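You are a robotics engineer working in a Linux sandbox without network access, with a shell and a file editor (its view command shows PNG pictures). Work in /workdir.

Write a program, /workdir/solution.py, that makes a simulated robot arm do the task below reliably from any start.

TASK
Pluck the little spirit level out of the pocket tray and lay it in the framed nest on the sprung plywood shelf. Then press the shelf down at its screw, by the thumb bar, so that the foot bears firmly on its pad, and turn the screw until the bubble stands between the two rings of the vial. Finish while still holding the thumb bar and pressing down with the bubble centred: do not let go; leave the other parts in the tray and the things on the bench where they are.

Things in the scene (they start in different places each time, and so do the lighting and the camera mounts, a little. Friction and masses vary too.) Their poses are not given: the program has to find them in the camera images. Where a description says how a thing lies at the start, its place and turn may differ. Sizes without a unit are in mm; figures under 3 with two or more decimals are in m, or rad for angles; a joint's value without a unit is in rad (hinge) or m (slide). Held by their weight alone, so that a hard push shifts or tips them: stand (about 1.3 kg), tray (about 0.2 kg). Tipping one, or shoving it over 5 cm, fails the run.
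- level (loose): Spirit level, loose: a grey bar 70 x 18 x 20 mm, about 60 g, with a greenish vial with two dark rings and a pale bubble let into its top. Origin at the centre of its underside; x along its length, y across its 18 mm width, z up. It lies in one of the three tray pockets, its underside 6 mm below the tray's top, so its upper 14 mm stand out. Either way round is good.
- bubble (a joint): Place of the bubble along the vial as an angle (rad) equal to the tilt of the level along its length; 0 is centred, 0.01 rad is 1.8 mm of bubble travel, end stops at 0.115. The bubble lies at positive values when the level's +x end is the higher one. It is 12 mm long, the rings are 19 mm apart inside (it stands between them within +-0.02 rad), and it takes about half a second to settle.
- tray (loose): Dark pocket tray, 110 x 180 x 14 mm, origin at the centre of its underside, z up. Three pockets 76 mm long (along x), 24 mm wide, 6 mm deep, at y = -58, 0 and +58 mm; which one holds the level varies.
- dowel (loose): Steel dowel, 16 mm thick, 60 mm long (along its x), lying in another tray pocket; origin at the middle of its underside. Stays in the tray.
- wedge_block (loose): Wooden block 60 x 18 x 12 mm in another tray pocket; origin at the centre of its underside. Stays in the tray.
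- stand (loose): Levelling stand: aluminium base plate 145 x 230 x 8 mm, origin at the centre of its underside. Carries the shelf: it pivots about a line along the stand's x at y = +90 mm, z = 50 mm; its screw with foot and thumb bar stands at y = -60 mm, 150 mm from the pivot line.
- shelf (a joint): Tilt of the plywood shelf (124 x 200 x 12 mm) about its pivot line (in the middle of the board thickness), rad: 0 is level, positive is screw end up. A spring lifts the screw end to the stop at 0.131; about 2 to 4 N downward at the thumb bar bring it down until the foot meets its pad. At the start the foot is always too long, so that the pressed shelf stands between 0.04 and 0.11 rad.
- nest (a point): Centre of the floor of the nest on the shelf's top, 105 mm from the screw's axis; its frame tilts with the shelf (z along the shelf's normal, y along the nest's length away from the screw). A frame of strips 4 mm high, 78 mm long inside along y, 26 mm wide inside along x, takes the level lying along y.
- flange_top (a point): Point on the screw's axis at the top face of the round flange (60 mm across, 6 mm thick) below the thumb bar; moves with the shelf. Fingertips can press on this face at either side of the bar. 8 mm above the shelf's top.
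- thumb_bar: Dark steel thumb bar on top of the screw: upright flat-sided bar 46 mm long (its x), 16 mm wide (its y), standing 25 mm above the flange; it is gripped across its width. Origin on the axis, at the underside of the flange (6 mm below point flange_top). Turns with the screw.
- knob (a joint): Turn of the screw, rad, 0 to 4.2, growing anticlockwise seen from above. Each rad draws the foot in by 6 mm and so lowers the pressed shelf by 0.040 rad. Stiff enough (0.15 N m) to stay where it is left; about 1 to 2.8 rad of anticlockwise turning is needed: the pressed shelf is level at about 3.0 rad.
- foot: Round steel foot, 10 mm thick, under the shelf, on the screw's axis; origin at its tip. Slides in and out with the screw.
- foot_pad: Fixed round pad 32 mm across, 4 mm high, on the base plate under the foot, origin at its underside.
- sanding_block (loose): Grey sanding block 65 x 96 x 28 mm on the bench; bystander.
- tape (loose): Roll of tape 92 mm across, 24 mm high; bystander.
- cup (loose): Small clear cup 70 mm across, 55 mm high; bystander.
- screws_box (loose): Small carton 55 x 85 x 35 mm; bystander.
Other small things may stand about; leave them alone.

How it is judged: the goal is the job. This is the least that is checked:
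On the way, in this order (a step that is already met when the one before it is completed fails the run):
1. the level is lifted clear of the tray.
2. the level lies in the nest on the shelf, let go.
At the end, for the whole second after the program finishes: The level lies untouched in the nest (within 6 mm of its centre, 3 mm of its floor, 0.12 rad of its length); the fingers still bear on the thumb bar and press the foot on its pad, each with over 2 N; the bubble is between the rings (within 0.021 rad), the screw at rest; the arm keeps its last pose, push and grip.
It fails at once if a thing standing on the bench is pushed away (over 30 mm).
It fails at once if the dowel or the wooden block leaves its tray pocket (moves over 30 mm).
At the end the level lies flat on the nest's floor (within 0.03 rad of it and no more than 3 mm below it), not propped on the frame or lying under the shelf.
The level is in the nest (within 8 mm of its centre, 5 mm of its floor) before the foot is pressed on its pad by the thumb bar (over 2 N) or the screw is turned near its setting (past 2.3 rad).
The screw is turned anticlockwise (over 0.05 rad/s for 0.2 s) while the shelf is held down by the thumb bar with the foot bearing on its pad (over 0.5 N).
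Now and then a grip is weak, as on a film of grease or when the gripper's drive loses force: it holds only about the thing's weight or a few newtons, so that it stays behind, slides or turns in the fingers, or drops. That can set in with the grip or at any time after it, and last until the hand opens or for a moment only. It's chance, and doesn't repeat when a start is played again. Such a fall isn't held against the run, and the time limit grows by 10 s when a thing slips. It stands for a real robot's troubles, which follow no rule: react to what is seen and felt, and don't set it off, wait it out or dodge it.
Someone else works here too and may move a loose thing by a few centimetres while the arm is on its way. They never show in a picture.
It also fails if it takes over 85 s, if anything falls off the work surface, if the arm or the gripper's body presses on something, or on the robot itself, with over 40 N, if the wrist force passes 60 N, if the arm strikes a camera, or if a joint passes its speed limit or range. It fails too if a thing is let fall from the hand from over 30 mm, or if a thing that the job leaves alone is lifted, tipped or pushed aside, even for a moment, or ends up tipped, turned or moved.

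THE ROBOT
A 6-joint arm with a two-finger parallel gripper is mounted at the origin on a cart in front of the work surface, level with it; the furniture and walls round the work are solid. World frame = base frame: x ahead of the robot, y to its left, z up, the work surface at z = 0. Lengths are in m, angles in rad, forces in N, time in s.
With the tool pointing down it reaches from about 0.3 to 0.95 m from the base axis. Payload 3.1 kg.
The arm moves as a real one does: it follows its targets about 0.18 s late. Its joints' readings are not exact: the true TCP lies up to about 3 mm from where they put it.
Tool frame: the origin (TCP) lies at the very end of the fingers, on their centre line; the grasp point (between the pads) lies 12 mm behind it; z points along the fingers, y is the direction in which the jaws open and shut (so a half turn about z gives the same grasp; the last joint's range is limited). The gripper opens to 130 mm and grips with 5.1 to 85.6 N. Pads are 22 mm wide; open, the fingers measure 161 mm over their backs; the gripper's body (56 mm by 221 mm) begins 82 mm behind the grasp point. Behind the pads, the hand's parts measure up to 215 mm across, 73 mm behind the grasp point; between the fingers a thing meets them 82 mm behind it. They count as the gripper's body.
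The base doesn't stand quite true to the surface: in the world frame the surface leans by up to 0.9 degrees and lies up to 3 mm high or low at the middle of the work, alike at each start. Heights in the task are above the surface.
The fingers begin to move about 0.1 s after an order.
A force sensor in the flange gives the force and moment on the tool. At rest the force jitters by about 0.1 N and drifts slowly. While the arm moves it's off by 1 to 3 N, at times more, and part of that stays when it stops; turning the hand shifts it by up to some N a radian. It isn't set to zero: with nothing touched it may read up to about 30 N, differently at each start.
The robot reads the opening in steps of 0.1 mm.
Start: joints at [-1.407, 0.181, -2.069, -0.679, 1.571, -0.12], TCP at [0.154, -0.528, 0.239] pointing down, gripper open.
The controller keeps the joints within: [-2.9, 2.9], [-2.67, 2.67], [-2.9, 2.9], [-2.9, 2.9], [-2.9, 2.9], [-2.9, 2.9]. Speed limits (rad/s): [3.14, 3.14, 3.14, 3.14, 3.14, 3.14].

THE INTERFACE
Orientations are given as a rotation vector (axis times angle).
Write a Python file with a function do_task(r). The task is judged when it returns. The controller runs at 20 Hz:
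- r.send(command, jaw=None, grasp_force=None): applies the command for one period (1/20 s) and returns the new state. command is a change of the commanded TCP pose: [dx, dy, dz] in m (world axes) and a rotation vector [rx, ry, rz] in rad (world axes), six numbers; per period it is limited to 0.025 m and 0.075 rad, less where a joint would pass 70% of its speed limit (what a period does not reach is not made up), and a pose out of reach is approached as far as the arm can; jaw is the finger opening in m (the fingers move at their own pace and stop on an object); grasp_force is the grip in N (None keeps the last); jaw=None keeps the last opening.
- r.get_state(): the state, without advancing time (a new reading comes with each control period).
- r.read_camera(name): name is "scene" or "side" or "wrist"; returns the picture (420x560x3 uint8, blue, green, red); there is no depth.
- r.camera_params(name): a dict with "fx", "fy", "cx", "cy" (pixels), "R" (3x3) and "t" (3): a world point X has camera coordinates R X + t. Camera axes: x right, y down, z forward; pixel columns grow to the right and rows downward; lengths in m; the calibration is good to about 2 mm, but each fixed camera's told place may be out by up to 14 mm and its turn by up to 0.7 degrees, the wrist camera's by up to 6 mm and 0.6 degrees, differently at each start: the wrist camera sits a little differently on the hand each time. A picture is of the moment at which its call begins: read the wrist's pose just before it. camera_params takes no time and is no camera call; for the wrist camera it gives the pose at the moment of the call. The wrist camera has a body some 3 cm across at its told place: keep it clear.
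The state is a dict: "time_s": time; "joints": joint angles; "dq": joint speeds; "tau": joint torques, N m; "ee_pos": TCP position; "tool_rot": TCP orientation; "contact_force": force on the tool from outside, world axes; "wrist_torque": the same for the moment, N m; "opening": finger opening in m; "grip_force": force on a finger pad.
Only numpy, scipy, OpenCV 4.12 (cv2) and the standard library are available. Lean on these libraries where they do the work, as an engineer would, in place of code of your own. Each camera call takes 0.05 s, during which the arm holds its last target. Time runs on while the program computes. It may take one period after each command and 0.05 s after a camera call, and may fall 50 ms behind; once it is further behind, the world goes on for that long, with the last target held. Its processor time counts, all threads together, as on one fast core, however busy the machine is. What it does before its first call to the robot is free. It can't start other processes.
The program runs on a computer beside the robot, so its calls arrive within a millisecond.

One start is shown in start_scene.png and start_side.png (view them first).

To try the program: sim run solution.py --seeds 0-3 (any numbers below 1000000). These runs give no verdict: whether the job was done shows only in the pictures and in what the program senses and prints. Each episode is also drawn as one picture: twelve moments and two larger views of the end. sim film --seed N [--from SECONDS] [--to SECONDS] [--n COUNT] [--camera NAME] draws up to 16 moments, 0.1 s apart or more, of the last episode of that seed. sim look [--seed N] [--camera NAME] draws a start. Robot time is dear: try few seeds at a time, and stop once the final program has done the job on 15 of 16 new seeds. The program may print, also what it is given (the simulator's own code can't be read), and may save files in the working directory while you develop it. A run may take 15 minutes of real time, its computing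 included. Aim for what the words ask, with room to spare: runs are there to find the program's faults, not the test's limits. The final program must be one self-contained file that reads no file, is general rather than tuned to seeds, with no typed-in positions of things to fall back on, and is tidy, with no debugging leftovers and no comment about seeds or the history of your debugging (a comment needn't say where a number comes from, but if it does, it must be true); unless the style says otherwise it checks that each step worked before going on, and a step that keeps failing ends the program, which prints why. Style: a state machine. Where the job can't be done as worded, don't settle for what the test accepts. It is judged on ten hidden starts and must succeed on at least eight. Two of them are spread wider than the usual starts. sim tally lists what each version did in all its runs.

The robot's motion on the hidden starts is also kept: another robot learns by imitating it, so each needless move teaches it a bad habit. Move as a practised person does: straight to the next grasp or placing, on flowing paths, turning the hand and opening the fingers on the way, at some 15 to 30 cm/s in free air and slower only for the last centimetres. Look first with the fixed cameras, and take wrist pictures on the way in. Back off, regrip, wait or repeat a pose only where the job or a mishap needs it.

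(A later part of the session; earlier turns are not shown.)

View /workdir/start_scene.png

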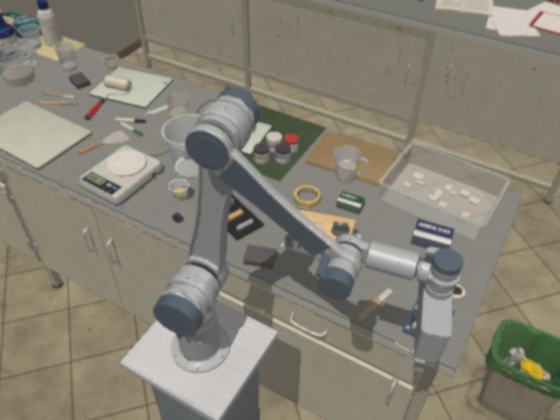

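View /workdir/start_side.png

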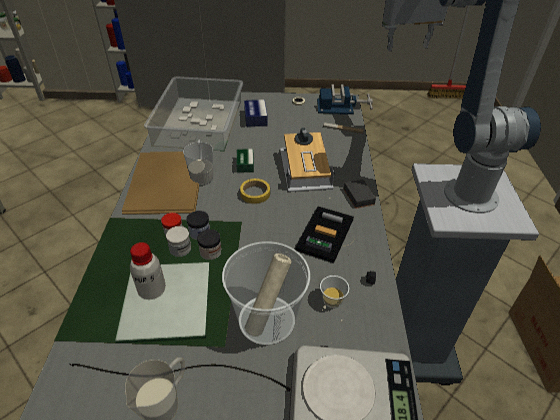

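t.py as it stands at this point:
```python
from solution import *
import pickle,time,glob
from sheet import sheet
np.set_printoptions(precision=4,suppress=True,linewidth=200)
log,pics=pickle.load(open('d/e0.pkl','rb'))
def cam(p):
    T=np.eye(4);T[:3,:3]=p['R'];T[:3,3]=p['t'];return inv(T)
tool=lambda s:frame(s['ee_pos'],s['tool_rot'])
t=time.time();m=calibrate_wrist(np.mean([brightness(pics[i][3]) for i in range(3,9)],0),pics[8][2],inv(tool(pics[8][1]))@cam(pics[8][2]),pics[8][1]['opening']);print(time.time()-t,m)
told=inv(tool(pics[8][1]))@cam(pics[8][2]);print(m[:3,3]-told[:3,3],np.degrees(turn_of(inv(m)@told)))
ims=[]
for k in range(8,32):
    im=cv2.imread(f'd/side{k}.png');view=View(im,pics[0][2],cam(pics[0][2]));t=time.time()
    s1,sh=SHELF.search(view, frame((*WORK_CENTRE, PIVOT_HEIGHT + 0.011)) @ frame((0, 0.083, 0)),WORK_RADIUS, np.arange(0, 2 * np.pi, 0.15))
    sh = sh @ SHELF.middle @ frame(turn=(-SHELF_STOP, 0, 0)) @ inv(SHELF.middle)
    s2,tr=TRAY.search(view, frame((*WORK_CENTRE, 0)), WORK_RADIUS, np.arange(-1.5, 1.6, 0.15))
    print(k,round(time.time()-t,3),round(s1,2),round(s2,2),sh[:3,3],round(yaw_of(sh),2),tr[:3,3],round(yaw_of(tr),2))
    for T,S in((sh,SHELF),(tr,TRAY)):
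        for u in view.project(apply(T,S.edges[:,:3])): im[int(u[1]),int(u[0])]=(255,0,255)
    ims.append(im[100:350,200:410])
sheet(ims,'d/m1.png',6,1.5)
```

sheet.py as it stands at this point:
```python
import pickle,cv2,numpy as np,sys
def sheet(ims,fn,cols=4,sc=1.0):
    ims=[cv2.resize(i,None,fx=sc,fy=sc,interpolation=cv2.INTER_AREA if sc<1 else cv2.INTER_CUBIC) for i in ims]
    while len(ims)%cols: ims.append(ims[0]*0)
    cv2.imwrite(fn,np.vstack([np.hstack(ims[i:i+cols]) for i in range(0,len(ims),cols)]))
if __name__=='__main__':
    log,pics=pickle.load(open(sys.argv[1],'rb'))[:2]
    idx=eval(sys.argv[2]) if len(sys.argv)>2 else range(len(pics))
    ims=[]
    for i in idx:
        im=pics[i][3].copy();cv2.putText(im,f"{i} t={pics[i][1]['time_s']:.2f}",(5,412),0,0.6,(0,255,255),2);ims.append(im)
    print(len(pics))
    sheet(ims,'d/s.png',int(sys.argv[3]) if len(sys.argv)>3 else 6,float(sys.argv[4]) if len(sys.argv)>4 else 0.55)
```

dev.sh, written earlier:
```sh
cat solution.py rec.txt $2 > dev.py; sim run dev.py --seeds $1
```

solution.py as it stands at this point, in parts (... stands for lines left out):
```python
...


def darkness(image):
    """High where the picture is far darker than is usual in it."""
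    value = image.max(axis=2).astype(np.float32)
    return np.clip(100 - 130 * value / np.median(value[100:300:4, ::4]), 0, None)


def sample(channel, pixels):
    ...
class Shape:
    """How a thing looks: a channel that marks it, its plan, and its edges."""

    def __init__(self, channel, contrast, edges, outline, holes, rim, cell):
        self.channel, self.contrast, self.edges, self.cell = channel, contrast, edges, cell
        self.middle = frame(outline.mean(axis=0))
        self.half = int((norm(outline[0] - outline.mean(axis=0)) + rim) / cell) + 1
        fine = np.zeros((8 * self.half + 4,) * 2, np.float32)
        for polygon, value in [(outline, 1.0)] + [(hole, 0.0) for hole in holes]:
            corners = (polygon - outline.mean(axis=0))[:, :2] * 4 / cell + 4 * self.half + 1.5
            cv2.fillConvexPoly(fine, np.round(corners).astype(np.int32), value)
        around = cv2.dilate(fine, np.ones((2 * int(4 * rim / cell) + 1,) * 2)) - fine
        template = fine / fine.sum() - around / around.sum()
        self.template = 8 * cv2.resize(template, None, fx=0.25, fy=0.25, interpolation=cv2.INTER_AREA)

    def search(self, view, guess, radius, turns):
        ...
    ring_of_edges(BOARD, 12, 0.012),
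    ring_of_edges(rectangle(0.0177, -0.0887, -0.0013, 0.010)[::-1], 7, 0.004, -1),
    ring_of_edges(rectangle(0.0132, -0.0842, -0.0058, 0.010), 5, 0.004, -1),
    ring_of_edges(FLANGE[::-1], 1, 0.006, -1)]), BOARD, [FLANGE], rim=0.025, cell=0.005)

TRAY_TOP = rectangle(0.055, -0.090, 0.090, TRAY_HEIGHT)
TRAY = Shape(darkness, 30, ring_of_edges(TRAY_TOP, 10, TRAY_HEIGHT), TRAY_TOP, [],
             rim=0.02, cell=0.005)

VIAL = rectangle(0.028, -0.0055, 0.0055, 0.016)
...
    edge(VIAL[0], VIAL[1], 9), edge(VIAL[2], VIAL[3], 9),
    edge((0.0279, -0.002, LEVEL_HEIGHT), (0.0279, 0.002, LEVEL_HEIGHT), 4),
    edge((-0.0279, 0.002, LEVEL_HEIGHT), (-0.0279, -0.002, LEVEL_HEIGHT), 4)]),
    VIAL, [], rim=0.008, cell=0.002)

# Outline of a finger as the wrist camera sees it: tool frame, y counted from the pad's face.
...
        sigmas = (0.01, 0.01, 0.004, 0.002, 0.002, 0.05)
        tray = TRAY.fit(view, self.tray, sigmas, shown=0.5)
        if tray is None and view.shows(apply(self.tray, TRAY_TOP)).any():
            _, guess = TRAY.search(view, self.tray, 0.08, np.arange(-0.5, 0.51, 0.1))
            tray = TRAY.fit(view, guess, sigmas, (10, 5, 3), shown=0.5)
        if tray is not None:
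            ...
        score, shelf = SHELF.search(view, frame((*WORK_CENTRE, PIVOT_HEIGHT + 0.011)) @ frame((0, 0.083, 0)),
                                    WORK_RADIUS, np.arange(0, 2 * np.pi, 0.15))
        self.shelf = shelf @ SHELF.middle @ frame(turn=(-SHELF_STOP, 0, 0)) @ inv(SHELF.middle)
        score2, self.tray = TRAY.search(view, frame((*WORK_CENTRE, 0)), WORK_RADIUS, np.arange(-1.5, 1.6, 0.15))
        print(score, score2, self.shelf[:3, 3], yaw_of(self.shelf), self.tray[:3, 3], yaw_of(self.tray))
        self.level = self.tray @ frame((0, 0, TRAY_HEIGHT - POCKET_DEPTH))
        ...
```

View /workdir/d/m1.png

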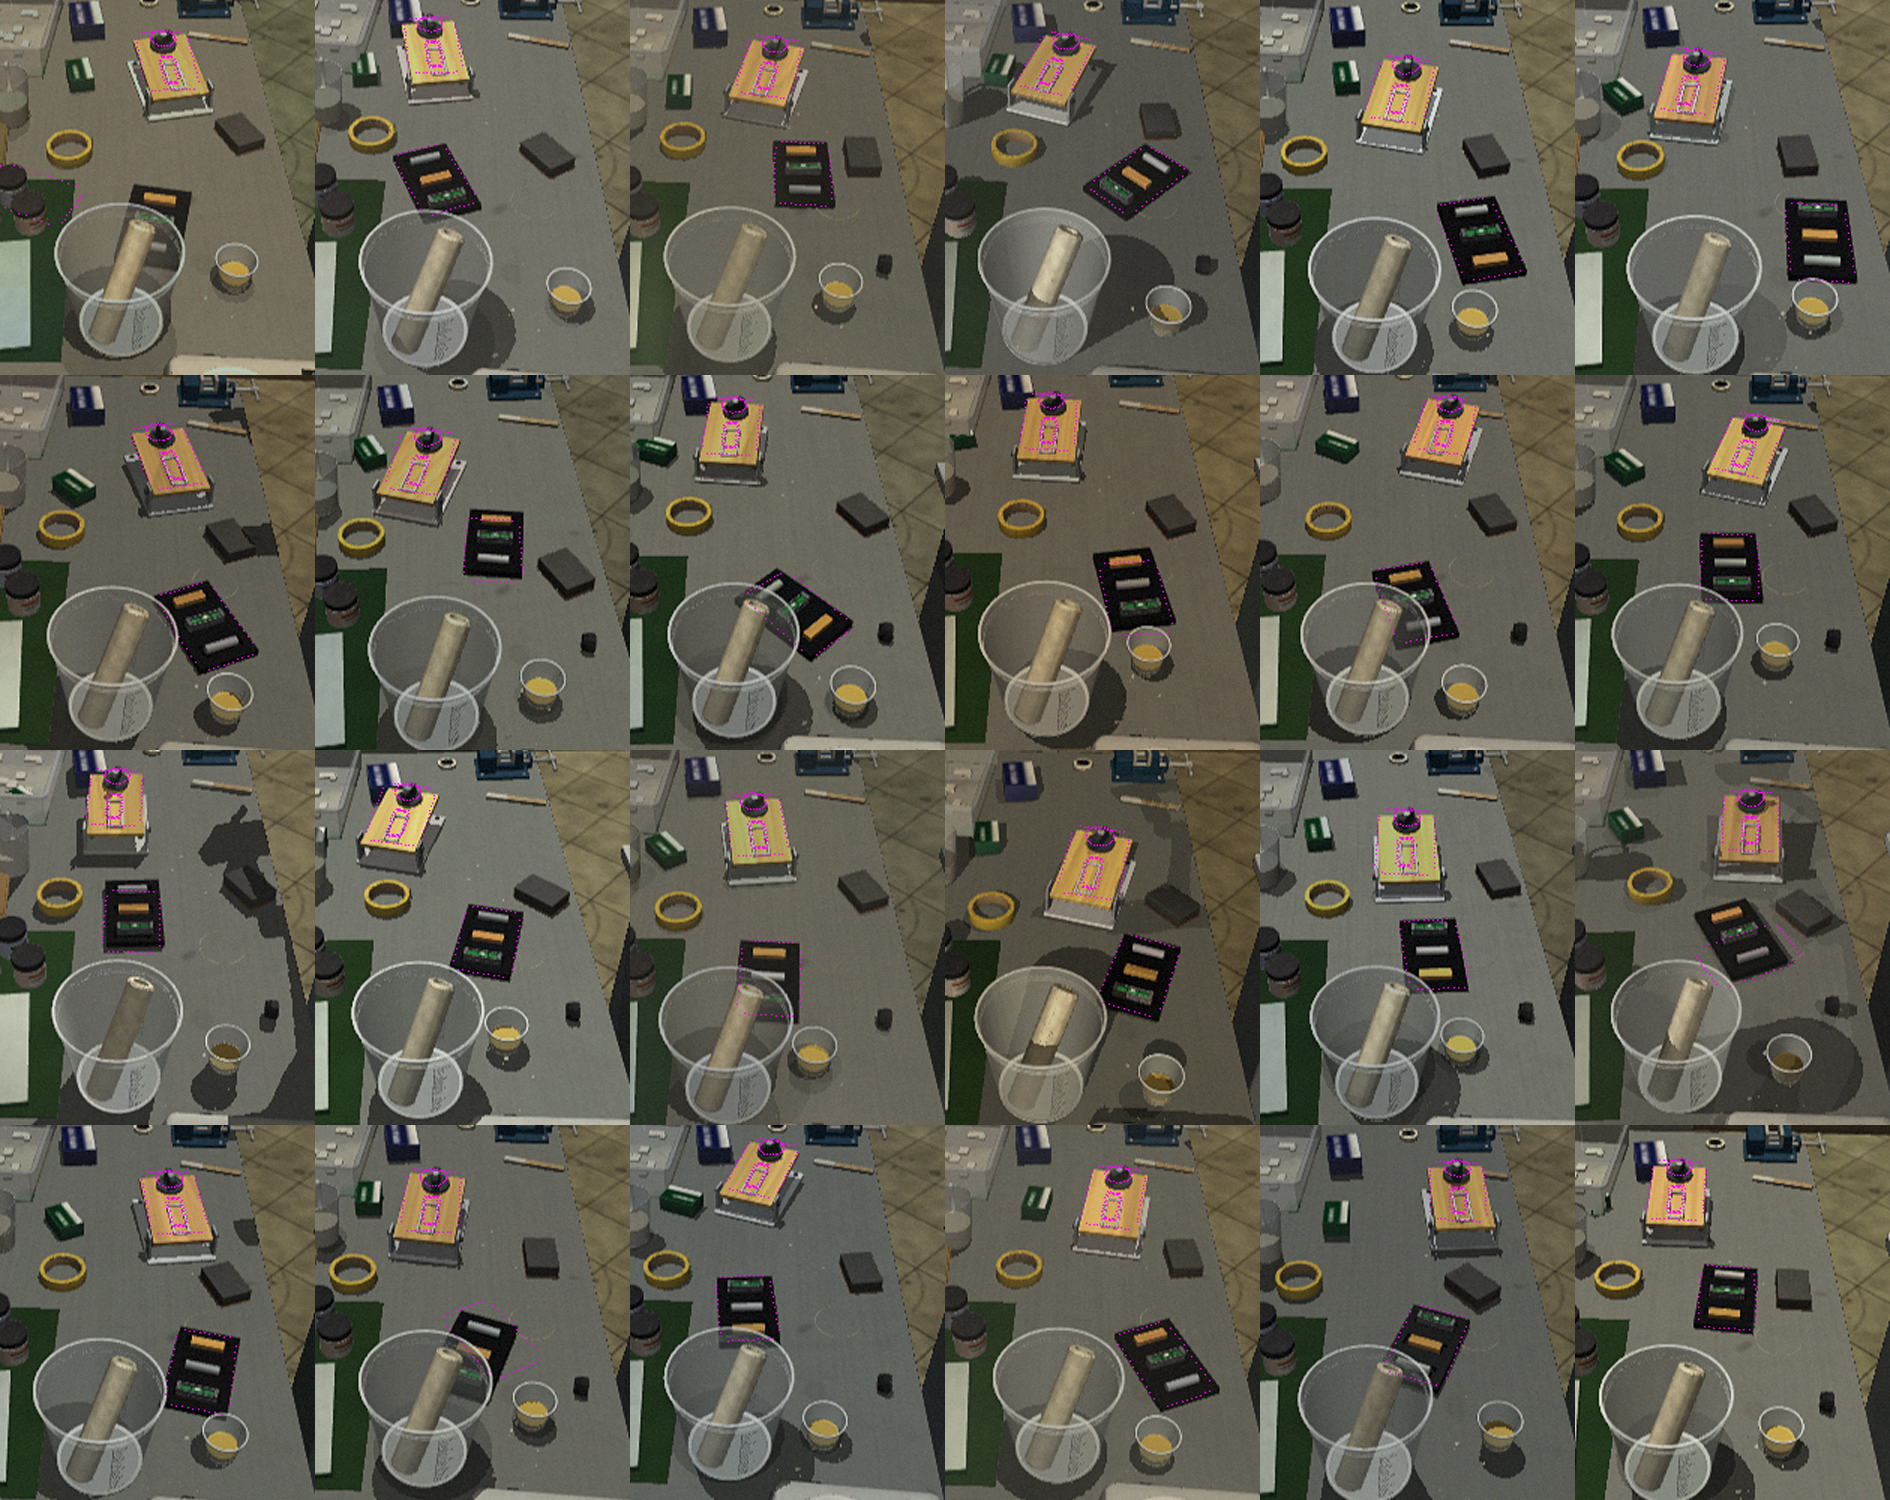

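```bash
cd /workdir; python3 - <<'E'
s=open('solution.py').read()
s=s.replace('''    """High where the picture is far darker than is usual in it."""
    value = image.max(axis=2).astype(np.float32)
    return np.clip(100 - 130 * value / np.median(value[100:300:4, ::4]), 0, None)
''','''    """High where the picture is colourless and far darker than is usual in it."""
    grey = brightness(image)
    value = grey + 3 * cv2.blur(greenness(image), (3, 3))
    return np.clip(100 - 110 * value / np.percentile(grey[100:300:4, ::4], 65), 0, None)
''')
s=s.replace('''        template = fine / fine.sum() - around / around.sum()
''','''        for blank in blanks:
            cv2.fillConvexPoly(fine, drawn(blank), 0.0)
        template = fine / fine.sum() - around / around.sum()
''')
s=s.replace('''        for polygon, value in [(outline, 1.0)] + [(hole, 0.0) for hole in holes]:
            corners = (polygon - outline.mean(axis=0))[:, :2] * 4 / cell + 4 * self.half + 1.5
            cv2.fillConvexPoly(fine, np.round(corners).astype(np.int32), value)
''','''
        def drawn(polygon):
            corners = (polygon - outline.mean(axis=0))[:, :2] * 4 / cell + 4 * self.half + 1.5
            return np.round(corners).astype(np.int32)

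        cv2.fillPoly(fine, [drawn(polygon) for polygon in (outline, *holes)], 1.0)
''')
s=s.replace("edges, outline, holes, rim, cell):","edges, outline, rim, cell, holes=(), blanks=()):")
s=s.replace("BOARD, [FLANGE], rim=0.025, cell=0.005)","BOARD, rim=0.025, cell=0.005, holes=[FLANGE])")
s=s.replace("TRAY_TOP, [],\n             rim=0.02, cell=0.005)","TRAY_TOP, rim=0.012, cell=0.005,\n             blanks=[rectangle(0.036, y - 0.016, y + 0.016, 0) for y in (-0.058, 0, 0.058)])")
s=s.replace("VIAL, [], rim","VIAL, rim")
s=s.replace("TRAY.search(view, self.tray, 0.08, np.arange(-0.5, 0.51, 0.1))","TRAY.search(view, self.tray, 0.1, np.arange(-1.5, 1.6, 0.1))")
s=s.replace('''        score2, self.tray''','''        self.shelf = fit_edges(view, woodiness(view.image), SHELF.edges, self.shelf, (0.01, 0.01, 1e-4, 1e-4, 1e-4, 0.1), (5, 3), 15)[0]
        score2, self.tray''')
open('solution.py','w').write(s)
s=open('t.py').read()
s=s.replace("    s2,tr=","    sh,a,b=fit_edges(view, woodiness(view.image), SHELF.edges, sh, (0.01, 0.01, 1e-4, 1e-4, 1e-4, 0.1), (5, 3), 15);print(round(b,2),end=' ')\n    s2,tr=")
open('t.py','w').write(s)
E
python3 t.py | tail -24
```

```bash
cd /workdir; bash dev.sh 4
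```

```text
0.89 8 0.035 0.49 0.27 [ 0.4879 -0.1275  0.0483] 0.26 [0.53 0.23 0.  ] -0.15
0.86 9 0.034 0.6 0.46 [ 0.6101 -0.1783  0.0479] 0.21 [0.605 0.12  0.   ] 0.45
0.82 10 0.034 0.54 0.44 [ 0.5989 -0.096   0.0482] -0.22 [0.5  0.09 0.  ] -0.0
0.9 11 0.032 0.62 0.36 [ 0.6697 -0.1064  0.048 ] -0.31 [0.46 0.11 0.  ] -0.75
0.91 12 0.032 0.66 0.5 [ 0.5862 -0.0105  0.0483] -0.18 [0.42  0.255 0.   ] 0.15
0.9 13 0.032 0.64 0.55 [ 0.634  -0.0316  0.0479] -0.11 [0.375 0.255 0.   ] -0.0
0.81 14 0.033 0.58 0.51 [ 0.4875 -0.0453  0.0527] 0.29 [0.445 0.29  0.   ] 0.45
0.91 15 0.034 0.61 0.56 [ 0.6696 -0.0174  0.0484] -0.24 [0.485 0.07  0.   ] -0.0
0.9 16 0.033 0.63 0.36 [ 0.6666 -0.1467  0.0479] -0.04 [0.47  0.285 0.   ] -0.75
0.85 17 0.033 0.56 0.49 [ 0.6604 -0.1629  0.0475] -0.03 [0.475 0.195 0.   ] 0.15
0.55 18 0.034 0.57 0.41 [ 0.4683 -0.3001  0.0489] 2.95 [0.535 0.24  0.   ] 0.3
0.85 19 0.034 0.62 0.57 [ 0.5277 -0.0853  0.0527] -0.27 [0.535 0.145 0.   ] -0.0
0.85 20 0.033 0.63 0.48 [ 0.6302 -0.166   0.0479] 0.05 [0.58 0.06 0.  ] -0.0
0.81 21 0.033 0.66 0.55 [ 0.7153 -0.0978  0.0485] -0.21 [0.5  0.14 0.  ] -0.15
0.88 22 0.033 0.58 0.36 [ 0.5895 -0.0605  0.0483] 0.16 [0.565 0.245 0.   ] -0.0
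0.91 23 0.033 0.56 0.57 [0.5748 0.0658 0.0486] -0.23 [0.46 0.23 0.  ] -0.3
0.9 24 0.032 0.61 0.57 [ 0.5509 -0.0005  0.0484] 0.08 [0.5  0.18 0.  ] 0.15
0.51 25 0.03 0.58 0.38 [ 0.4954 -0.2119  0.0496] 3.11 [0.51  0.195 0.   ] -1.05
0.88 26 0.035 0.66 0.58 [ 0.484  -0.0597  0.0482] 0.18 [0.45  0.275 0.   ] -0.15
0.87 27 0.034 0.61 0.39 [ 0.6355 -0.0515  0.0479] -0.1 [0.52  0.245 0.   ] -0.3
0.88 28 0.035 0.67 0.58 [ 0.6271 -0.1979  0.0481] -0.31 [0.61  0.135 0.   ] 0.15
0.9 29 0.034 0.58 0.38 [ 0.521  -0.0789  0.0482] -0.13 [0.42  0.255 0.   ] 0.45
0.88 30 0.034 0.62 0.43 [ 0.433  -0.1065  0.0479] 0.1 [0.51 0.22 0.  ] -0.3
0.8 31 0.032 0.65 0.53 [ 0.6593 -0.0946  0.0483] 0.01 [0.54  0.095 0.   ] -0.0
```

```text
seed 4: ran (17.75 s)
  peaks (forces smoothed over 0.04 s; joint_speed as a share of its limit): {'wrist_N': 15.93, 'joint_speed': 0.28}
  printed:
     0.00 s  survey
    0.5816667675971985 0.5544116497039795 [ 0.517  -0.1134  0.0489] -0.28981200246111594 [0.455 0.215 0.   ] -0.3000000000000007
     0.00 s  reach_for_level
    arrived [ 0.0753 -0.0103 -0.1827] [0.4331 0.1503 0.0079] [-0.0005 -0.0011  0.0108]
     4.90 s  grasp_level
     5.15 s  carry_level
    5.3 [-0.3017  0.1911 -7.8607]
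    5.5 [-0.2941  0.1911 -7.859 ]
    5.7 [-0.3184  0.1883 -7.8604]
    5.9 [-0.3567  0.2225 -7.8818]
    6.1 [-0.3836  0.2188 -7.8812]
    6.3 [-0.3918  0.2092 -7.8828]
    6.5 [-0.3921  0.1624 -7.8476]
    6.7 [-0.4075  0.2703 -7.8461]
    6.9 [-0.4124  0.2551 -7.8424]
    7.1 [-0.437   0.2486 -7.8454]
    7.3 [-0.406   0.2876 -7.8837]
    7.5 [-0.4043  0.2893 -7.8835]
    7.7 [-0.417   0.2742 -7.8826]
    7.9 [-0.4011  0.2763 -7.8827]
    touched 10.934600453020714 [ 0.0021 -0.0001 -0.0001]
     8.05 s  release_level
    [ 0.0027 -0.0441  0.0049] -1.5907331435319332
     8.30 s  reach_for_bar
    arrived -1.8151424220741028 1.0059236362576485 -0.4188254783591838 [ 0.5108 -0.1295  0.046 ]
    10.00 s  press
    10.05 0.1233 0.1157 [-0.5  1.2  2. ]
    10.10 0.1217 0.1146 [0.1 1.7 1.8]
    10.15 0.1200 0.1134 [0.4 1.6 2.1]
    10.20 0.1183 0.1120 [1.2 2.2 2.2]
    10.25 0.1167 0.1104 [1.9 2.1 2.1]
    10.30 0.1150 0.1088 [2.2 2.1 2.2]
    10.35 0.1133 0.1068 [2.  2.1 2. ]
    10.40 0.1117 0.1049 [1.9 2.4 2.4]
    10.45 0.1100 0.1030 [1.7 2.1 2.4]
    10.50 0.1083 0.1012 [1.7 2.  2.6]
    10.55 0.1067 0.0993 [2.  2.2 2.8]
    10.60 0.1050 0.0975 [2.2 2.1 2.6]
    10.65 0.1033 0.0958 [2.1 2.  2.5]
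    10.70 0.1017 0.0940 [2.5 2.1 2.7]
    10.75 0.1000 0.0924 [2.4 1.9 2.4]
    10.80 0.0983 0.0907 [2.7 1.5 2.8]
    10.85 0.0967 0.0887 [2.8 1.4 2.8]
    10.90 0.0950 0.0864 [2.4 1.3 3.1]
    10.95 0.0933 0.0846 [2.9 1.4 3.2]
    11.00 0.0917 0.0827 [2.9 1.4 3. ]
    11.05 0.0900 0.0808 [2.4 1.5 3.4]
    11.10 0.0883 0.0790 [2.2 1.5 3.2]
    11.15 0.0867 0.0772 [2.  1.3 3.3]
    11.20 0.0850 0.0754 [1.9 1.4 3.1]
    11.25 0.0833 0.0737 [1.6 1.5 3.3]
    11.30 0.0817 0.0719 [1.1 1.5 3.4]
    11.35 0.0800 0.0702 [1.  1.4 3.3]
    11.40 0.0783 0.0685 [1.  1.8 3.4]
    11.45 0.0767 0.0668 [1.  1.9 3.5]
    11.50 0.0750 0.0651 [1.  1.6 3.5]
    11.55 0.0733 0.0638 [-0.1  2.4  5.3]
    11.60 0.0717 0.0629 [-1.3  3.2  7.1]
    11.60 s  turn
    11.80 a=-1.82 0.0712 0.0614 [-2.4  4.3 10.8] 0.015912 None
    12.05 a=-1.82 0.0711 0.0612 [-2.7  4.3 11.4] 0.015912 None
    12.30 a=-1.82 0.0710 0.0612 [-2.7  4.3 11.6] 0.015912 None
    12.55 a=-1.77 0.0689 0.0610 [-1.6  3.8 10.6] 0.015912 None
    12.80 a=-1.64 0.0639 0.0581 [-2.   2.7 11.5] 0.015912 None
    13.05 a=-1.50 0.0584 0.0527 [-3.2  3.4 13.6] 0.015912 None
    13.30 a=-1.36 0.0531 0.0469 [-3.5  3.1 15. ] 0.015912 None
    13.55 a=-1.22 0.0479 0.0416 [-3.1  1.3 13.9] 0.015912 None
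    13.80 a=-1.08 0.0426 0.0361 [-2.9  0.3 13.6] 0.015912 None
    14.05 a=-0.94 0.0373 0.0304 [-3.9  0.4 14.5] 0.015912 None
    14.30 a=-0.80 0.0320 0.0251 [-3.3 -1.2 13.1] 0.015912 None
    14.55 a=-0.66 0.0268 0.0192 [-3.2 -1.4 14.4] 0.015912 None
    14.80 a=-0.52 0.0215 0.0136 [-2.  -3.1 14. ] 0.015912 None
    15.05 a=-0.38 0.0161 0.0080 [-2.3 -3.  13.6] 0.015912 None
    15.30 a=-0.25 0.0111 0.0026 [-0.8 -2.9 12.4] 0.015912 None
    15.55 a=-0.17 0.0078 -0.0021 [-0.8 -3.8 12.3] 0.015912 0.0025000000000000005
    15.80 a=-0.12 0.0062 -0.0052 [-0.9 -3.2 12.3] 0.015912 -0.0008333333333333332
    16.05 a=-0.10 0.0053 -0.0068 [-0.8 -3.5 11.5] 0.015912 -0.0024999999999999996
    16.30 a=-0.09 0.0050 -0.0075 [-1.  -3.7 11.5] 0.015912 -0.004166666666666666
    saved 1
seed 4 drawn, picture: /workdir/pics/film_4_4.png
1 run
```

View /workdir/pics/film_4_4.png

```bash
cd /workdir; python3 sheet.py d/e1.pkl "[19,22,25,30,33,36,39,40,42,44,-9,-7,-6,-5,-4,-1]" 4 0.85; python3 -c "
import pickle,numpy as np
np.set_printoptions(precision=4,suppress=True,linewidth=200)
log,pics,_=pickle.load(open('d/e1.pkl','rb'))
for (s,c,j),(s0,_,_) in zip(log[1:],log):
  if s['time_s']<10.3 and (s['time_s']>4 or 1): print(round(s['time_s'],2),s['ee_pos'],int(1000*np.linalg.norm(s['ee_pos']-s0['ee_pos'])/(s['time_s']-s0['time_s'])),s['contact_force'].round(1),round(s['opening'],4),round(s['grip_force'],1))
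"
```

View /workdir/d/s.png

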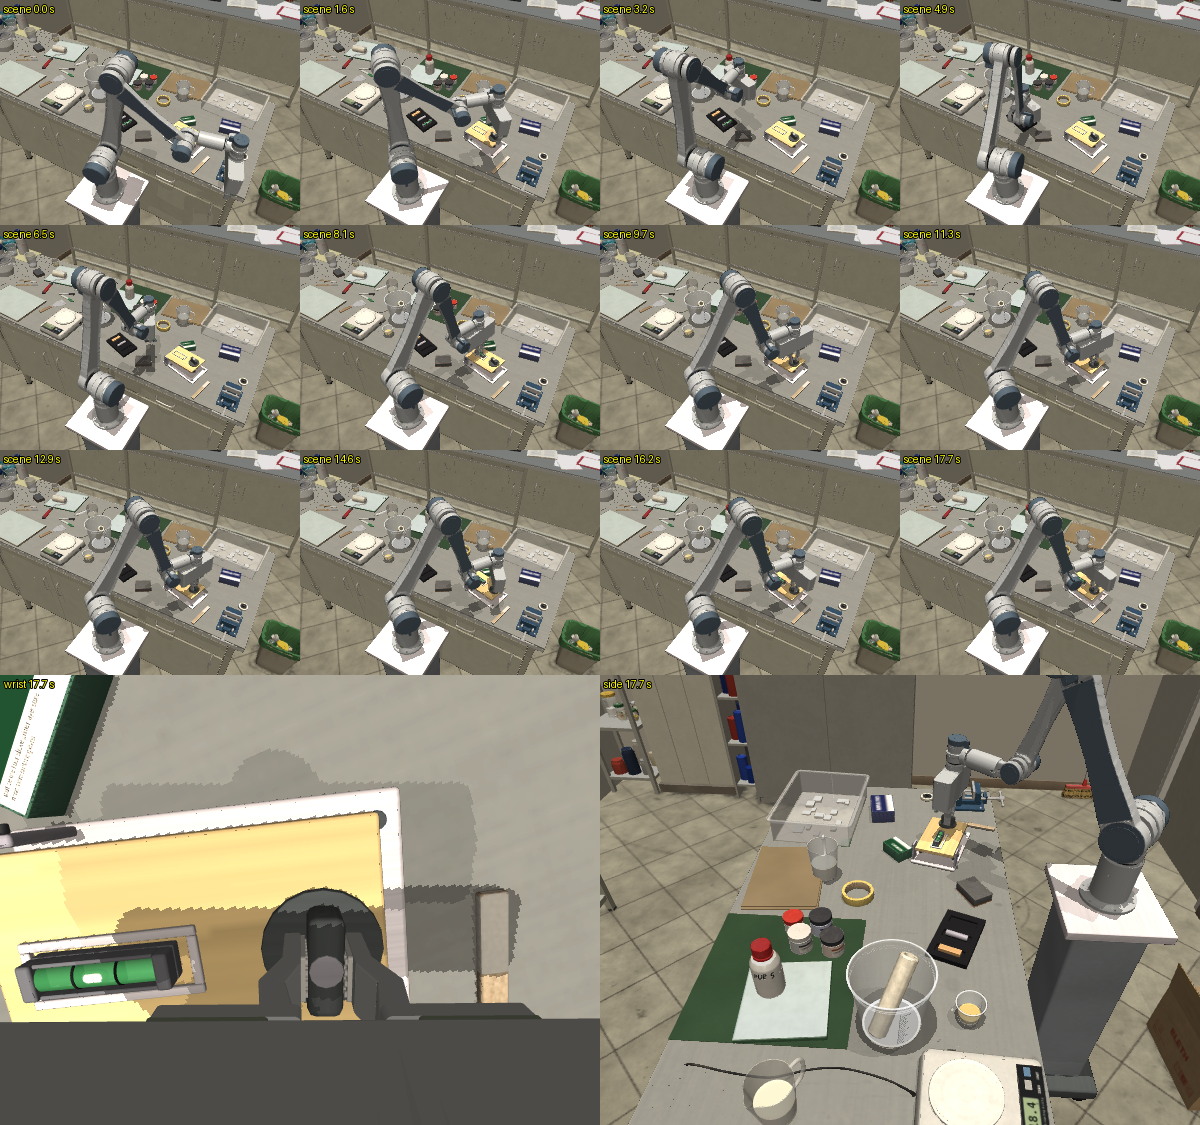

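```text
64
0.15 [ 0.1549 -0.5271  0.2358] 0 [-13.8  -1.4  -4. ] 0.1304 0.0
0.2 [ 0.1549 -0.5269  0.2364] 11 [-13.6  -2.5  -4.4] 0.1304 0.0
0.3 [ 0.1604 -0.522   0.2378] 75 [-13.   -2.6  -3.9] 0.1304 0.0
0.35 [ 0.1641 -0.5176  0.2379] 113 [-17.4  -3.1  -4.1] 0.1304 0.0
0.4 [ 0.1708 -0.511   0.238 ] 188 [-14.4  -1.2  -3.7] 0.1304 0.0
0.5 [ 0.1862 -0.496   0.2383] 214 [-13.4  -1.5  -4.1] 0.1304 0.0
0.55 [ 0.1944 -0.4882  0.2384] 226 [-14.3  -1.9  -5. ] 0.1304 0.0
0.6 [ 0.2018 -0.4798  0.2384] 224 [-13.8  -2.1  -4. ] 0.1304 0.0
0.7 [ 0.2196 -0.4616  0.2383] 253 [-12.4  -0.9  -4.2] 0.1304 0.0
0.75 [ 0.226  -0.4539  0.2383] 202 [-13.7  -1.5  -4.2] 0.1304 0.0
0.8 [ 0.2333 -0.4451  0.2381] 228 [-13.3  -2.7  -3.1] 0.1304 0.0
0.9 [ 0.2522 -0.4255  0.2379] 272 [-10.8  -0.6  -4.5] 0.1304 0.0
0.95 [ 0.2577 -0.418   0.2378] 184 [-12.7  -2.3  -5. ] 0.1304 0.0
1.0 [ 0.2657 -0.4087  0.2376] 246 [-12.8  -2.2  -4.9] 0.1304 0.0
1.1 [ 0.2836 -0.3886  0.2372] 268 [-12.3  -1.5  -3.6] 0.1304 0.0
1.15 [ 0.2895 -0.3809  0.237 ] 195 [-13.1  -2.3  -3.4] 0.1304 0.0
1.2 [ 0.2969 -0.3715  0.2367] 237 [-13.1  -2.6  -4.9] 0.1304 0.0
1.3 [ 0.3141 -0.3508  0.2362] 269 [-12.1  -1.4  -4. ] 0.1304 0.0
1.35 [ 0.3196 -0.3431  0.2359] 190 [-12.3  -2.6  -4.3] 0.1304 0.0
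1.4 [ 0.327  -0.3334  0.2356] 243 [-12.   -2.7  -5. ] 0.1304 0.0
1.5 [ 0.3434 -0.3121  0.2348] 269 [-11.5  -2.3  -5.5] 0.1304 0.0
1.55 [ 0.349  -0.3041  0.2345] 195 [-12.7  -3.1  -4.5] 0.1304 0.0
1.6 [ 0.3559 -0.2944  0.2341] 238 [-12.5  -3.   -4. ] 0.1304 0.0
1.7 [ 0.3713 -0.2723  0.2331] 269 [-11.9  -2.2  -4.8] 0.1304 0.0
1.75 [ 0.3765 -0.2643  0.2327] 190 [-11.3  -3.8  -4.4] 0.1304 0.0
1.8 [ 0.3831 -0.2541  0.2324] 243 [-11.6  -3.1  -4.3] 0.1304 0.0
1.9 [ 0.3975 -0.2313  0.2321] 269 [-11.4  -2.   -3.7] 0.1304 0.0
1.95 [ 0.4025 -0.223   0.2317] 194 [-12.2  -2.9  -3.2] 0.1304 0.0
2.0 [ 0.4085 -0.2126  0.231 ] 239 [-11.6  -3.4  -3.3] 0.1239 0.0
2.1 [ 0.4213 -0.1888  0.2296] 270 [-11.7  -2.6  -3.8] 0.0979 0.0
2.15 [ 0.4258 -0.1803  0.2289] 193 [-12.   -2.   -3.6] 0.0832 0.0
2.2 [ 0.431  -0.1694  0.2278] 242 [-11.4  -2.7  -3.9] 0.0684 0.0
2.3 [ 0.4418 -0.1445  0.2256] 271 [-11.1  -2.4  -4.6] 0.0476 0.0
2.35 [ 0.4455 -0.1355  0.2245] 195 [-10.4  -3.3  -4.3] 0.0453 0.0
2.4 [ 0.4496 -0.1243  0.2231] 240 [-10.8  -3.5  -5.2] 0.0445 0.0
2.5 [ 0.458  -0.0985  0.2206] 272 [-10.4  -3.   -4.8] 0.0441 0.0
2.55 [ 0.461  -0.0893  0.2195] 194 [-11.3  -3.7  -4.1] 0.0441 0.0
2.6 [ 0.4641 -0.0777  0.2181] 241 [-11.5  -3.3  -4.3] 0.0441 0.0
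2.7 [ 0.4703 -0.0513  0.2158] 272 [-10.3  -2.7  -4.6] 0.0441 0.0
2.75 [ 0.4721 -0.0417  0.2147] 195 [-10.6  -3.6  -3.3] 0.0441 0.0
2.8 [ 0.4733 -0.0298  0.2129] 241 [-11.   -3.6  -3.9] 0.0441 0.0
2.9 [ 0.4743 -0.0025  0.2091] 275 [-10.4  -2.1  -3.7] 0.0441 0.0
2.95 [0.4741 0.0072 0.2073] 196 [-10.4  -2.3  -3.4] 0.0441 0.0
3.0 [0.4735 0.0191 0.2051] 242 [-10.5  -2.7  -4.4] 0.0441 0.0
3.1 [0.4714 0.0463 0.2003] 277 [-11.3  -2.6  -4.4] 0.0441 0.0
3.15 [0.4707 0.0559 0.1981] 196 [-10.4  -2.9  -3.1] 0.0441 0.0
3.2 [0.4698 0.0677 0.1951] 244 [-9.1 -3.2 -3.8] 0.0441 0.0
3.3 [0.4668 0.0944 0.1887] 276 [-10.1  -2.6  -3.8] 0.0441 0.0
3.35 [0.4663 0.1038 0.1857] 197 [-9.4 -2.4 -2.8] 0.0441 0.0
3.4 [0.4655 0.1153 0.1817] 244 [-9.1 -2.8 -3.4] 0.0441 0.0
3.5 [0.4621 0.1412 0.1727] 276 [-10.5  -2.2  -4.6] 0.0441 0.0
3.55 [0.4614 0.15   0.1684] 197 [-9.3 -3.1 -2.7] 0.0441 0.0
3.6 [0.4593 0.1589 0.1622] 220 [-8.8 -1.3 -3. ] 0.0441 0.0
3.7 [0.4532 0.1719 0.1477] 204 [-11.4  -2.5  -4.5] 0.0441 0.0
3.75 [0.4518 0.1764 0.1406] 169 [-9.6 -1.6 -1.4] 0.0441 0.0
3.8 [0.4495 0.1791 0.1305] 214 [-9.9 -1.7 -3.4] 0.0441 0.0
3.9 [0.4437 0.1782 0.11  ] 213 [-11.5  -3.   -6.5] 0.0441 0.0
3.95 [0.4423 0.1768 0.102 ] 165 [-10.9  -1.6  -3.1] 0.0441 0.0
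4.0 [0.4405 0.1737 0.093 ] 194 [-10.6  -3.3  -5.2] 0.0441 0.0
4.1 [0.4368 0.1665 0.0787] 164 [-10.7  -3.2  -5.9] 0.0441 0.0
4.15 [0.4361 0.1634 0.0744] 107 [-10.8  -3.5  -4.5] 0.0441 0.0
4.2 [0.4354 0.1606 0.0709] 90 [-10.   -3.2  -4.8] 0.0441 0.0
4.3 [0.4344 0.1553 0.0662] 71 [-10.5  -3.4  -5. ] 0.0441 0.0
4.35 [0.4346 0.1539 0.0635] 60 [-10.1  -3.5  -2.9] 0.0441 0.0
4.4 [0.4342 0.1531 0.0587] 96 [-10.5  -3.   -3.2] 0.0441 0.0
4.5 [0.4327 0.1528 0.0474] 114 [-10.5  -2.9  -5. ] 0.0441 0.0
4.55 [0.4328 0.1526 0.0426] 97 [-10.1  -2.1  -3.9] 0.0441 0.0
4.6 [0.4326 0.1522 0.0372] 107 [-10.4  -2.7  -4.9] 0.0441 0.0
4.7 [0.4321 0.1513 0.0289] 83 [-10.3  -3.   -4.5] 0.0441 0.0
4.75 [0.4323 0.151  0.026 ] 58 [-9.9 -3.  -3.3] 0.0441 0.0
4.8 [0.4323 0.1505 0.0232] 58 [-10.1  -3.4  -3.7] 0.0441 0.0
4.9 [0.4323 0.1494 0.0187] 45 [-9.8 -2.7 -4.6] 0.0441 0.0
4.95 [0.4324 0.149  0.0175] 26 [-10.5  -2.5  -4.2] 0.0441 0.0
5.0 [0.4325 0.1487 0.0167] 16 [-10.2  -2.5  -4.2] 0.0441 0.0
5.05 [0.4326 0.1484 0.0163] 10 [-10.2  -2.5  -4.4] 0.0375 0.0
5.1 [0.4326 0.1482 0.016 ] 7 [-10.3  -2.3  -4.4] 0.0254 0.0
5.15 [0.4327 0.1478 0.0159] 8 [-11.3  -2.5  -2.4] 0.0178 24.9
5.2 [0.4328 0.1478 0.0159] 1 [-11.1  -2.6  -1.8] 0.0178 24.9
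5.25 [0.4329 0.1478 0.0159] 0 [-10.9  -2.5  -2.3] 0.0178 24.9
5.3 [0.4325 0.1478 0.0162] 10 [-10.2  -2.5  -5.7] 0.0178 24.9
5.4 [0.4314 0.1478 0.0202] 41 [-9.8 -1.8 -5.4] 0.0178 24.9
5.45 [0.4306 0.1473 0.0239] 77 [-11.1  -3.1  -8.2] 0.0178 24.9
5.5 [0.431  0.1467 0.031 ] 142 [-10.4  -2.6  -6.1] 0.0178 24.9
5.6 [0.4329 0.1439 0.0484] 176 [-9.5 -1.3 -4.1] 0.0178 24.9
5.65 [0.433  0.1408 0.0565] 173 [-11.1  -1.6  -6.9] 0.0178 24.9
5.7 [0.4343 0.1361 0.0666] 224 [-10.1  -2.5  -3.9] 0.0178 24.9
5.8 [0.4378 0.1244 0.0852] 222 [-9.8 -3.  -2.7] 0.0178 24.9
5.85 [0.4384 0.1189 0.0919] 174 [-12.   -1.4  -5.4] 0.0178 24.9
5.9 [0.4399 0.1109 0.0988] 212 [-11.9  -2.6  -4.7] 0.0178 24.9
6.0 [0.4439 0.0935 0.1106] 214 [-11.2  -3.5  -4. ] 0.0178 24.9
6.05 [0.4451 0.0857 0.1146] 176 [-11.   -2.6  -5.1] 0.0178 24.9
6.1 [0.4467 0.0774 0.1183] 184 [-12.6   0.   -4.5] 0.0178 24.9
6.2 [0.451  0.0573 0.1245] 214 [-11.5  -1.5  -3.7] 0.0178 24.9
6.25 [0.4526 0.0482 0.1264] 188 [-12.7  -2.4  -4.4] 0.0178 24.9
6.3 [0.4544 0.0397 0.1281] 176 [-13.3  -2.4  -4.3] 0.0178 24.9
6.4 [0.4586 0.0189 0.1306] 214 [-11.8  -3.7  -4.2] 0.0178 24.9
6.45 [0.4602 0.0097 0.1314] 186 [-13.2  -2.2  -5.4] 0.0178 24.9
6.5 [0.4623 0.002  0.1324] 162 [-13.7   1.2  -4.4] 0.0178 24.9
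6.6 [ 0.4667 -0.0196  0.1335] 220 [-12.9  -2.7  -4.5] 0.0178 24.9
6.65 [ 0.4683 -0.0286  0.1336] 183 [-13.9  -1.9  -4.1] 0.0178 24.9
6.7 [ 0.4706 -0.0362  0.1334] 160 [-13.1   2.5  -5. ] 0.0178 24.9
6.8 [ 0.4745 -0.058   0.1328] 221 [-14.2  -1.5  -5.3] 0.0178 24.9
6.85 [ 0.4761 -0.0671  0.1325] 184 [-14.7  -0.9  -4.7] 0.0178 24.9
6.9 [ 0.4786 -0.0747  0.1318] 160 [-12.9   3.4  -4.2] 0.0178 24.9
7.0 [ 0.4824 -0.0959  0.1303] 215 [-13.6  -1.6  -4.1] 0.0178 24.9
7.05 [ 0.4837 -0.1051  0.1293] 187 [-14.5  -0.4  -3.4] 0.0178 24.9
7.1 [ 0.4862 -0.1122  0.1273] 155 [-13.9   4.1  -4.7] 0.0178 24.9
7.2 [ 0.4896 -0.1332  0.1229] 217 [-15.   -0.9  -4.8] 0.0178 24.9
7.25 [ 0.4913 -0.1422  0.1204] 189 [-14.7   0.1  -3.6] 0.0178 24.9
7.3 [ 0.4934 -0.149   0.1163] 164 [-12.8   0.7  -3.5] 0.0178 24.9
7.4 [ 0.4947 -0.1618  0.1067] 160 [-15.4  -0.7  -5. ] 0.0178 24.9
7.45 [ 0.4958 -0.1663  0.1021] 130 [-15.2   0.3  -3.5] 0.0178 24.9
7.5 [ 0.4976 -0.1685  0.0961] 132 [-14.    2.   -4.3] 0.0178 24.9
7.6 [ 0.4982 -0.1718  0.0851] 115 [-14.1   1.7  -5.2] 0.0178 24.9
7.65 [ 0.4986 -0.1726  0.0813] 78 [-14.2   1.9  -4.5] 0.0178 24.9
7.7 [ 0.4988 -0.1731  0.0779] 67 [-13.7   1.5  -4.6] 0.0178 24.9
7.8 [ 0.4989 -0.173   0.0724] 55 [-13.8   1.5  -5.2] 0.0178 24.9
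7.85 [ 0.4992 -0.1728  0.0703] 41 [-13.7   1.4  -4.1] 0.0178 24.9
7.9 [ 0.4993 -0.1722  0.068 ] 46 [-13.7   1.9  -4.7] 0.0178 24.9
8.0 [ 0.4997 -0.1721  0.0657] 23 [-16.4   3.5   4.4] 0.0178 24.9
8.05 [ 0.5001 -0.1723  0.0655] 9 [-16.5   3.3   6.3] 0.0178 24.9
8.1 [ 0.5003 -0.1724  0.0655] 5 [-16.3   3.6   7.5] 0.0178 24.9
8.15 [ 0.5003 -0.1724  0.0654] 1 [-15.2   3.6   7.1] 0.0178 25.0
8.2 [ 0.5003 -0.1724  0.0654] 0 [-15.4   4.1   7.4] 0.0178 25.0
8.25 [ 0.5003 -0.1724  0.0654] 0 [-16.4   4.6   7.5] 0.0178 25.0
8.3 [ 0.4995 -0.1724  0.0644] 25 [-15.2   2.1  -4.7] 0.0235 0.0
8.4 [ 0.4991 -0.1723  0.0637] 8 [-14.4   1.7  -4.1] 0.0283 0.0
8.45 [ 0.4992 -0.1723  0.0636] 1 [-14.1   1.8  -3.5] 0.0288 0.0
8.5 [ 0.4984 -0.172   0.0642] 19 [-15.2   1.8  -6.4] 0.029 0.0
8.55 [ 0.4985 -0.1721  0.068 ] 76 [-14.7   1.4  -5.7] 0.029 0.0
8.6 [ 0.499  -0.1723  0.0739] 118 [-14.5   1.   -5.4] 0.029 0.0
8.65 [ 0.4991 -0.173   0.0809] 140 [-13.8   2.2  -4.9] 0.029 0.0
8.75 [ 0.4986 -0.1778  0.096 ] 157 [-13.7   2.2  -3.8] 0.029 0.0
8.8 [ 0.4971 -0.1816  0.1021] 147 [-13.1   3.9  -4.5] 0.029 0.0
8.85 [ 0.4951 -0.1883  0.1089] 195 [-14.4   3.6  -4. ] 0.029 0.0
8.95 [ 0.4903 -0.2051  0.12  ] 207 [-13.3   2.4  -3. ] 0.029 0.0
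9.0 [ 0.4877 -0.2131  0.1235] 180 [-12.4   5.6  -4.2] 0.029 0.0
9.05 [ 0.4844 -0.2238  0.126 ] 230 [-15.2   2.   -2.6] 0.029 0.0
9.15 [ 0.4774 -0.2438  0.1278] 212 [-14.9   0.5  -1.7] 0.029 0.0
9.2 [ 0.4754 -0.2504  0.1265] 140 [-14.9   3.   -1.9] 0.029 0.0
9.25 [ 0.4745 -0.2564  0.1231] 138 [-13.8   1.8  -3.8] 0.029 0.0
9.35 [ 0.472  -0.2651  0.1129] 136 [-14.7   2.3  -3.9] 0.029 0.0
9.4 [ 0.4716 -0.2675  0.1078] 112 [-14.2   2.6  -3. ] 0.029 0.0
9.45 [ 0.4707 -0.2692  0.1018] 124 [-13.7   2.2  -4. ] 0.029 0.0
9.55 [ 0.4693 -0.2708  0.0923] 97 [-13.8   2.4  -4.1] 0.029 0.0
9.6 [ 0.4691 -0.2713  0.0892] 63 [-14.    2.3  -3.6] 0.029 0.0
9.65 [ 0.4688 -0.2714  0.0861] 62 [-13.7   2.1  -3.7] 0.029 0.0
9.7 [ 0.4685 -0.2713  0.0831] 59 [-14.3   2.2  -3.9] 0.029 0.0
9.75 [ 0.4683 -0.271   0.0805] 52 [-14.1   2.3  -3.9] 0.029 0.0
9.8 [ 0.4682 -0.2705  0.0785] 41 [-13.9   1.8  -4. ] 0.029 0.0
9.85 [ 0.4682 -0.2705  0.0775] 20 [-15.1   2.1  -1.7] 0.029 1.0
9.9 [ 0.4682 -0.2706  0.0768] 13 [-15.2   2.   -1.8] 0.029 1.1
9.95 [ 0.468  -0.2701  0.076 ] 19 [-15.5   3.5  -2.2] 0.0224 1.1
10.0 [ 0.4681 -0.2702  0.0759] 4 [-14.    2.7   0.5] 0.0158 34.9
10.05 [ 0.4682 -0.2702  0.0757] 4 [-14.5   3.6  -1.7] 0.0159 34.9
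10.1 [ 0.4681 -0.2703  0.0755] 3 [-13.8   4.1  -1.8] 0.0159 34.9
10.15 [ 0.4681 -0.2703  0.0754] 3 [-13.5   3.9  -1.6] 0.0159 34.9
10.2 [ 0.4681 -0.2703  0.0751] 4 [-12.7   4.6  -1.5] 0.0158 34.9
10.25 [ 0.4681 -0.2704  0.0749] 4 [-12.1   4.5  -1.6] 0.0158 34.9
```

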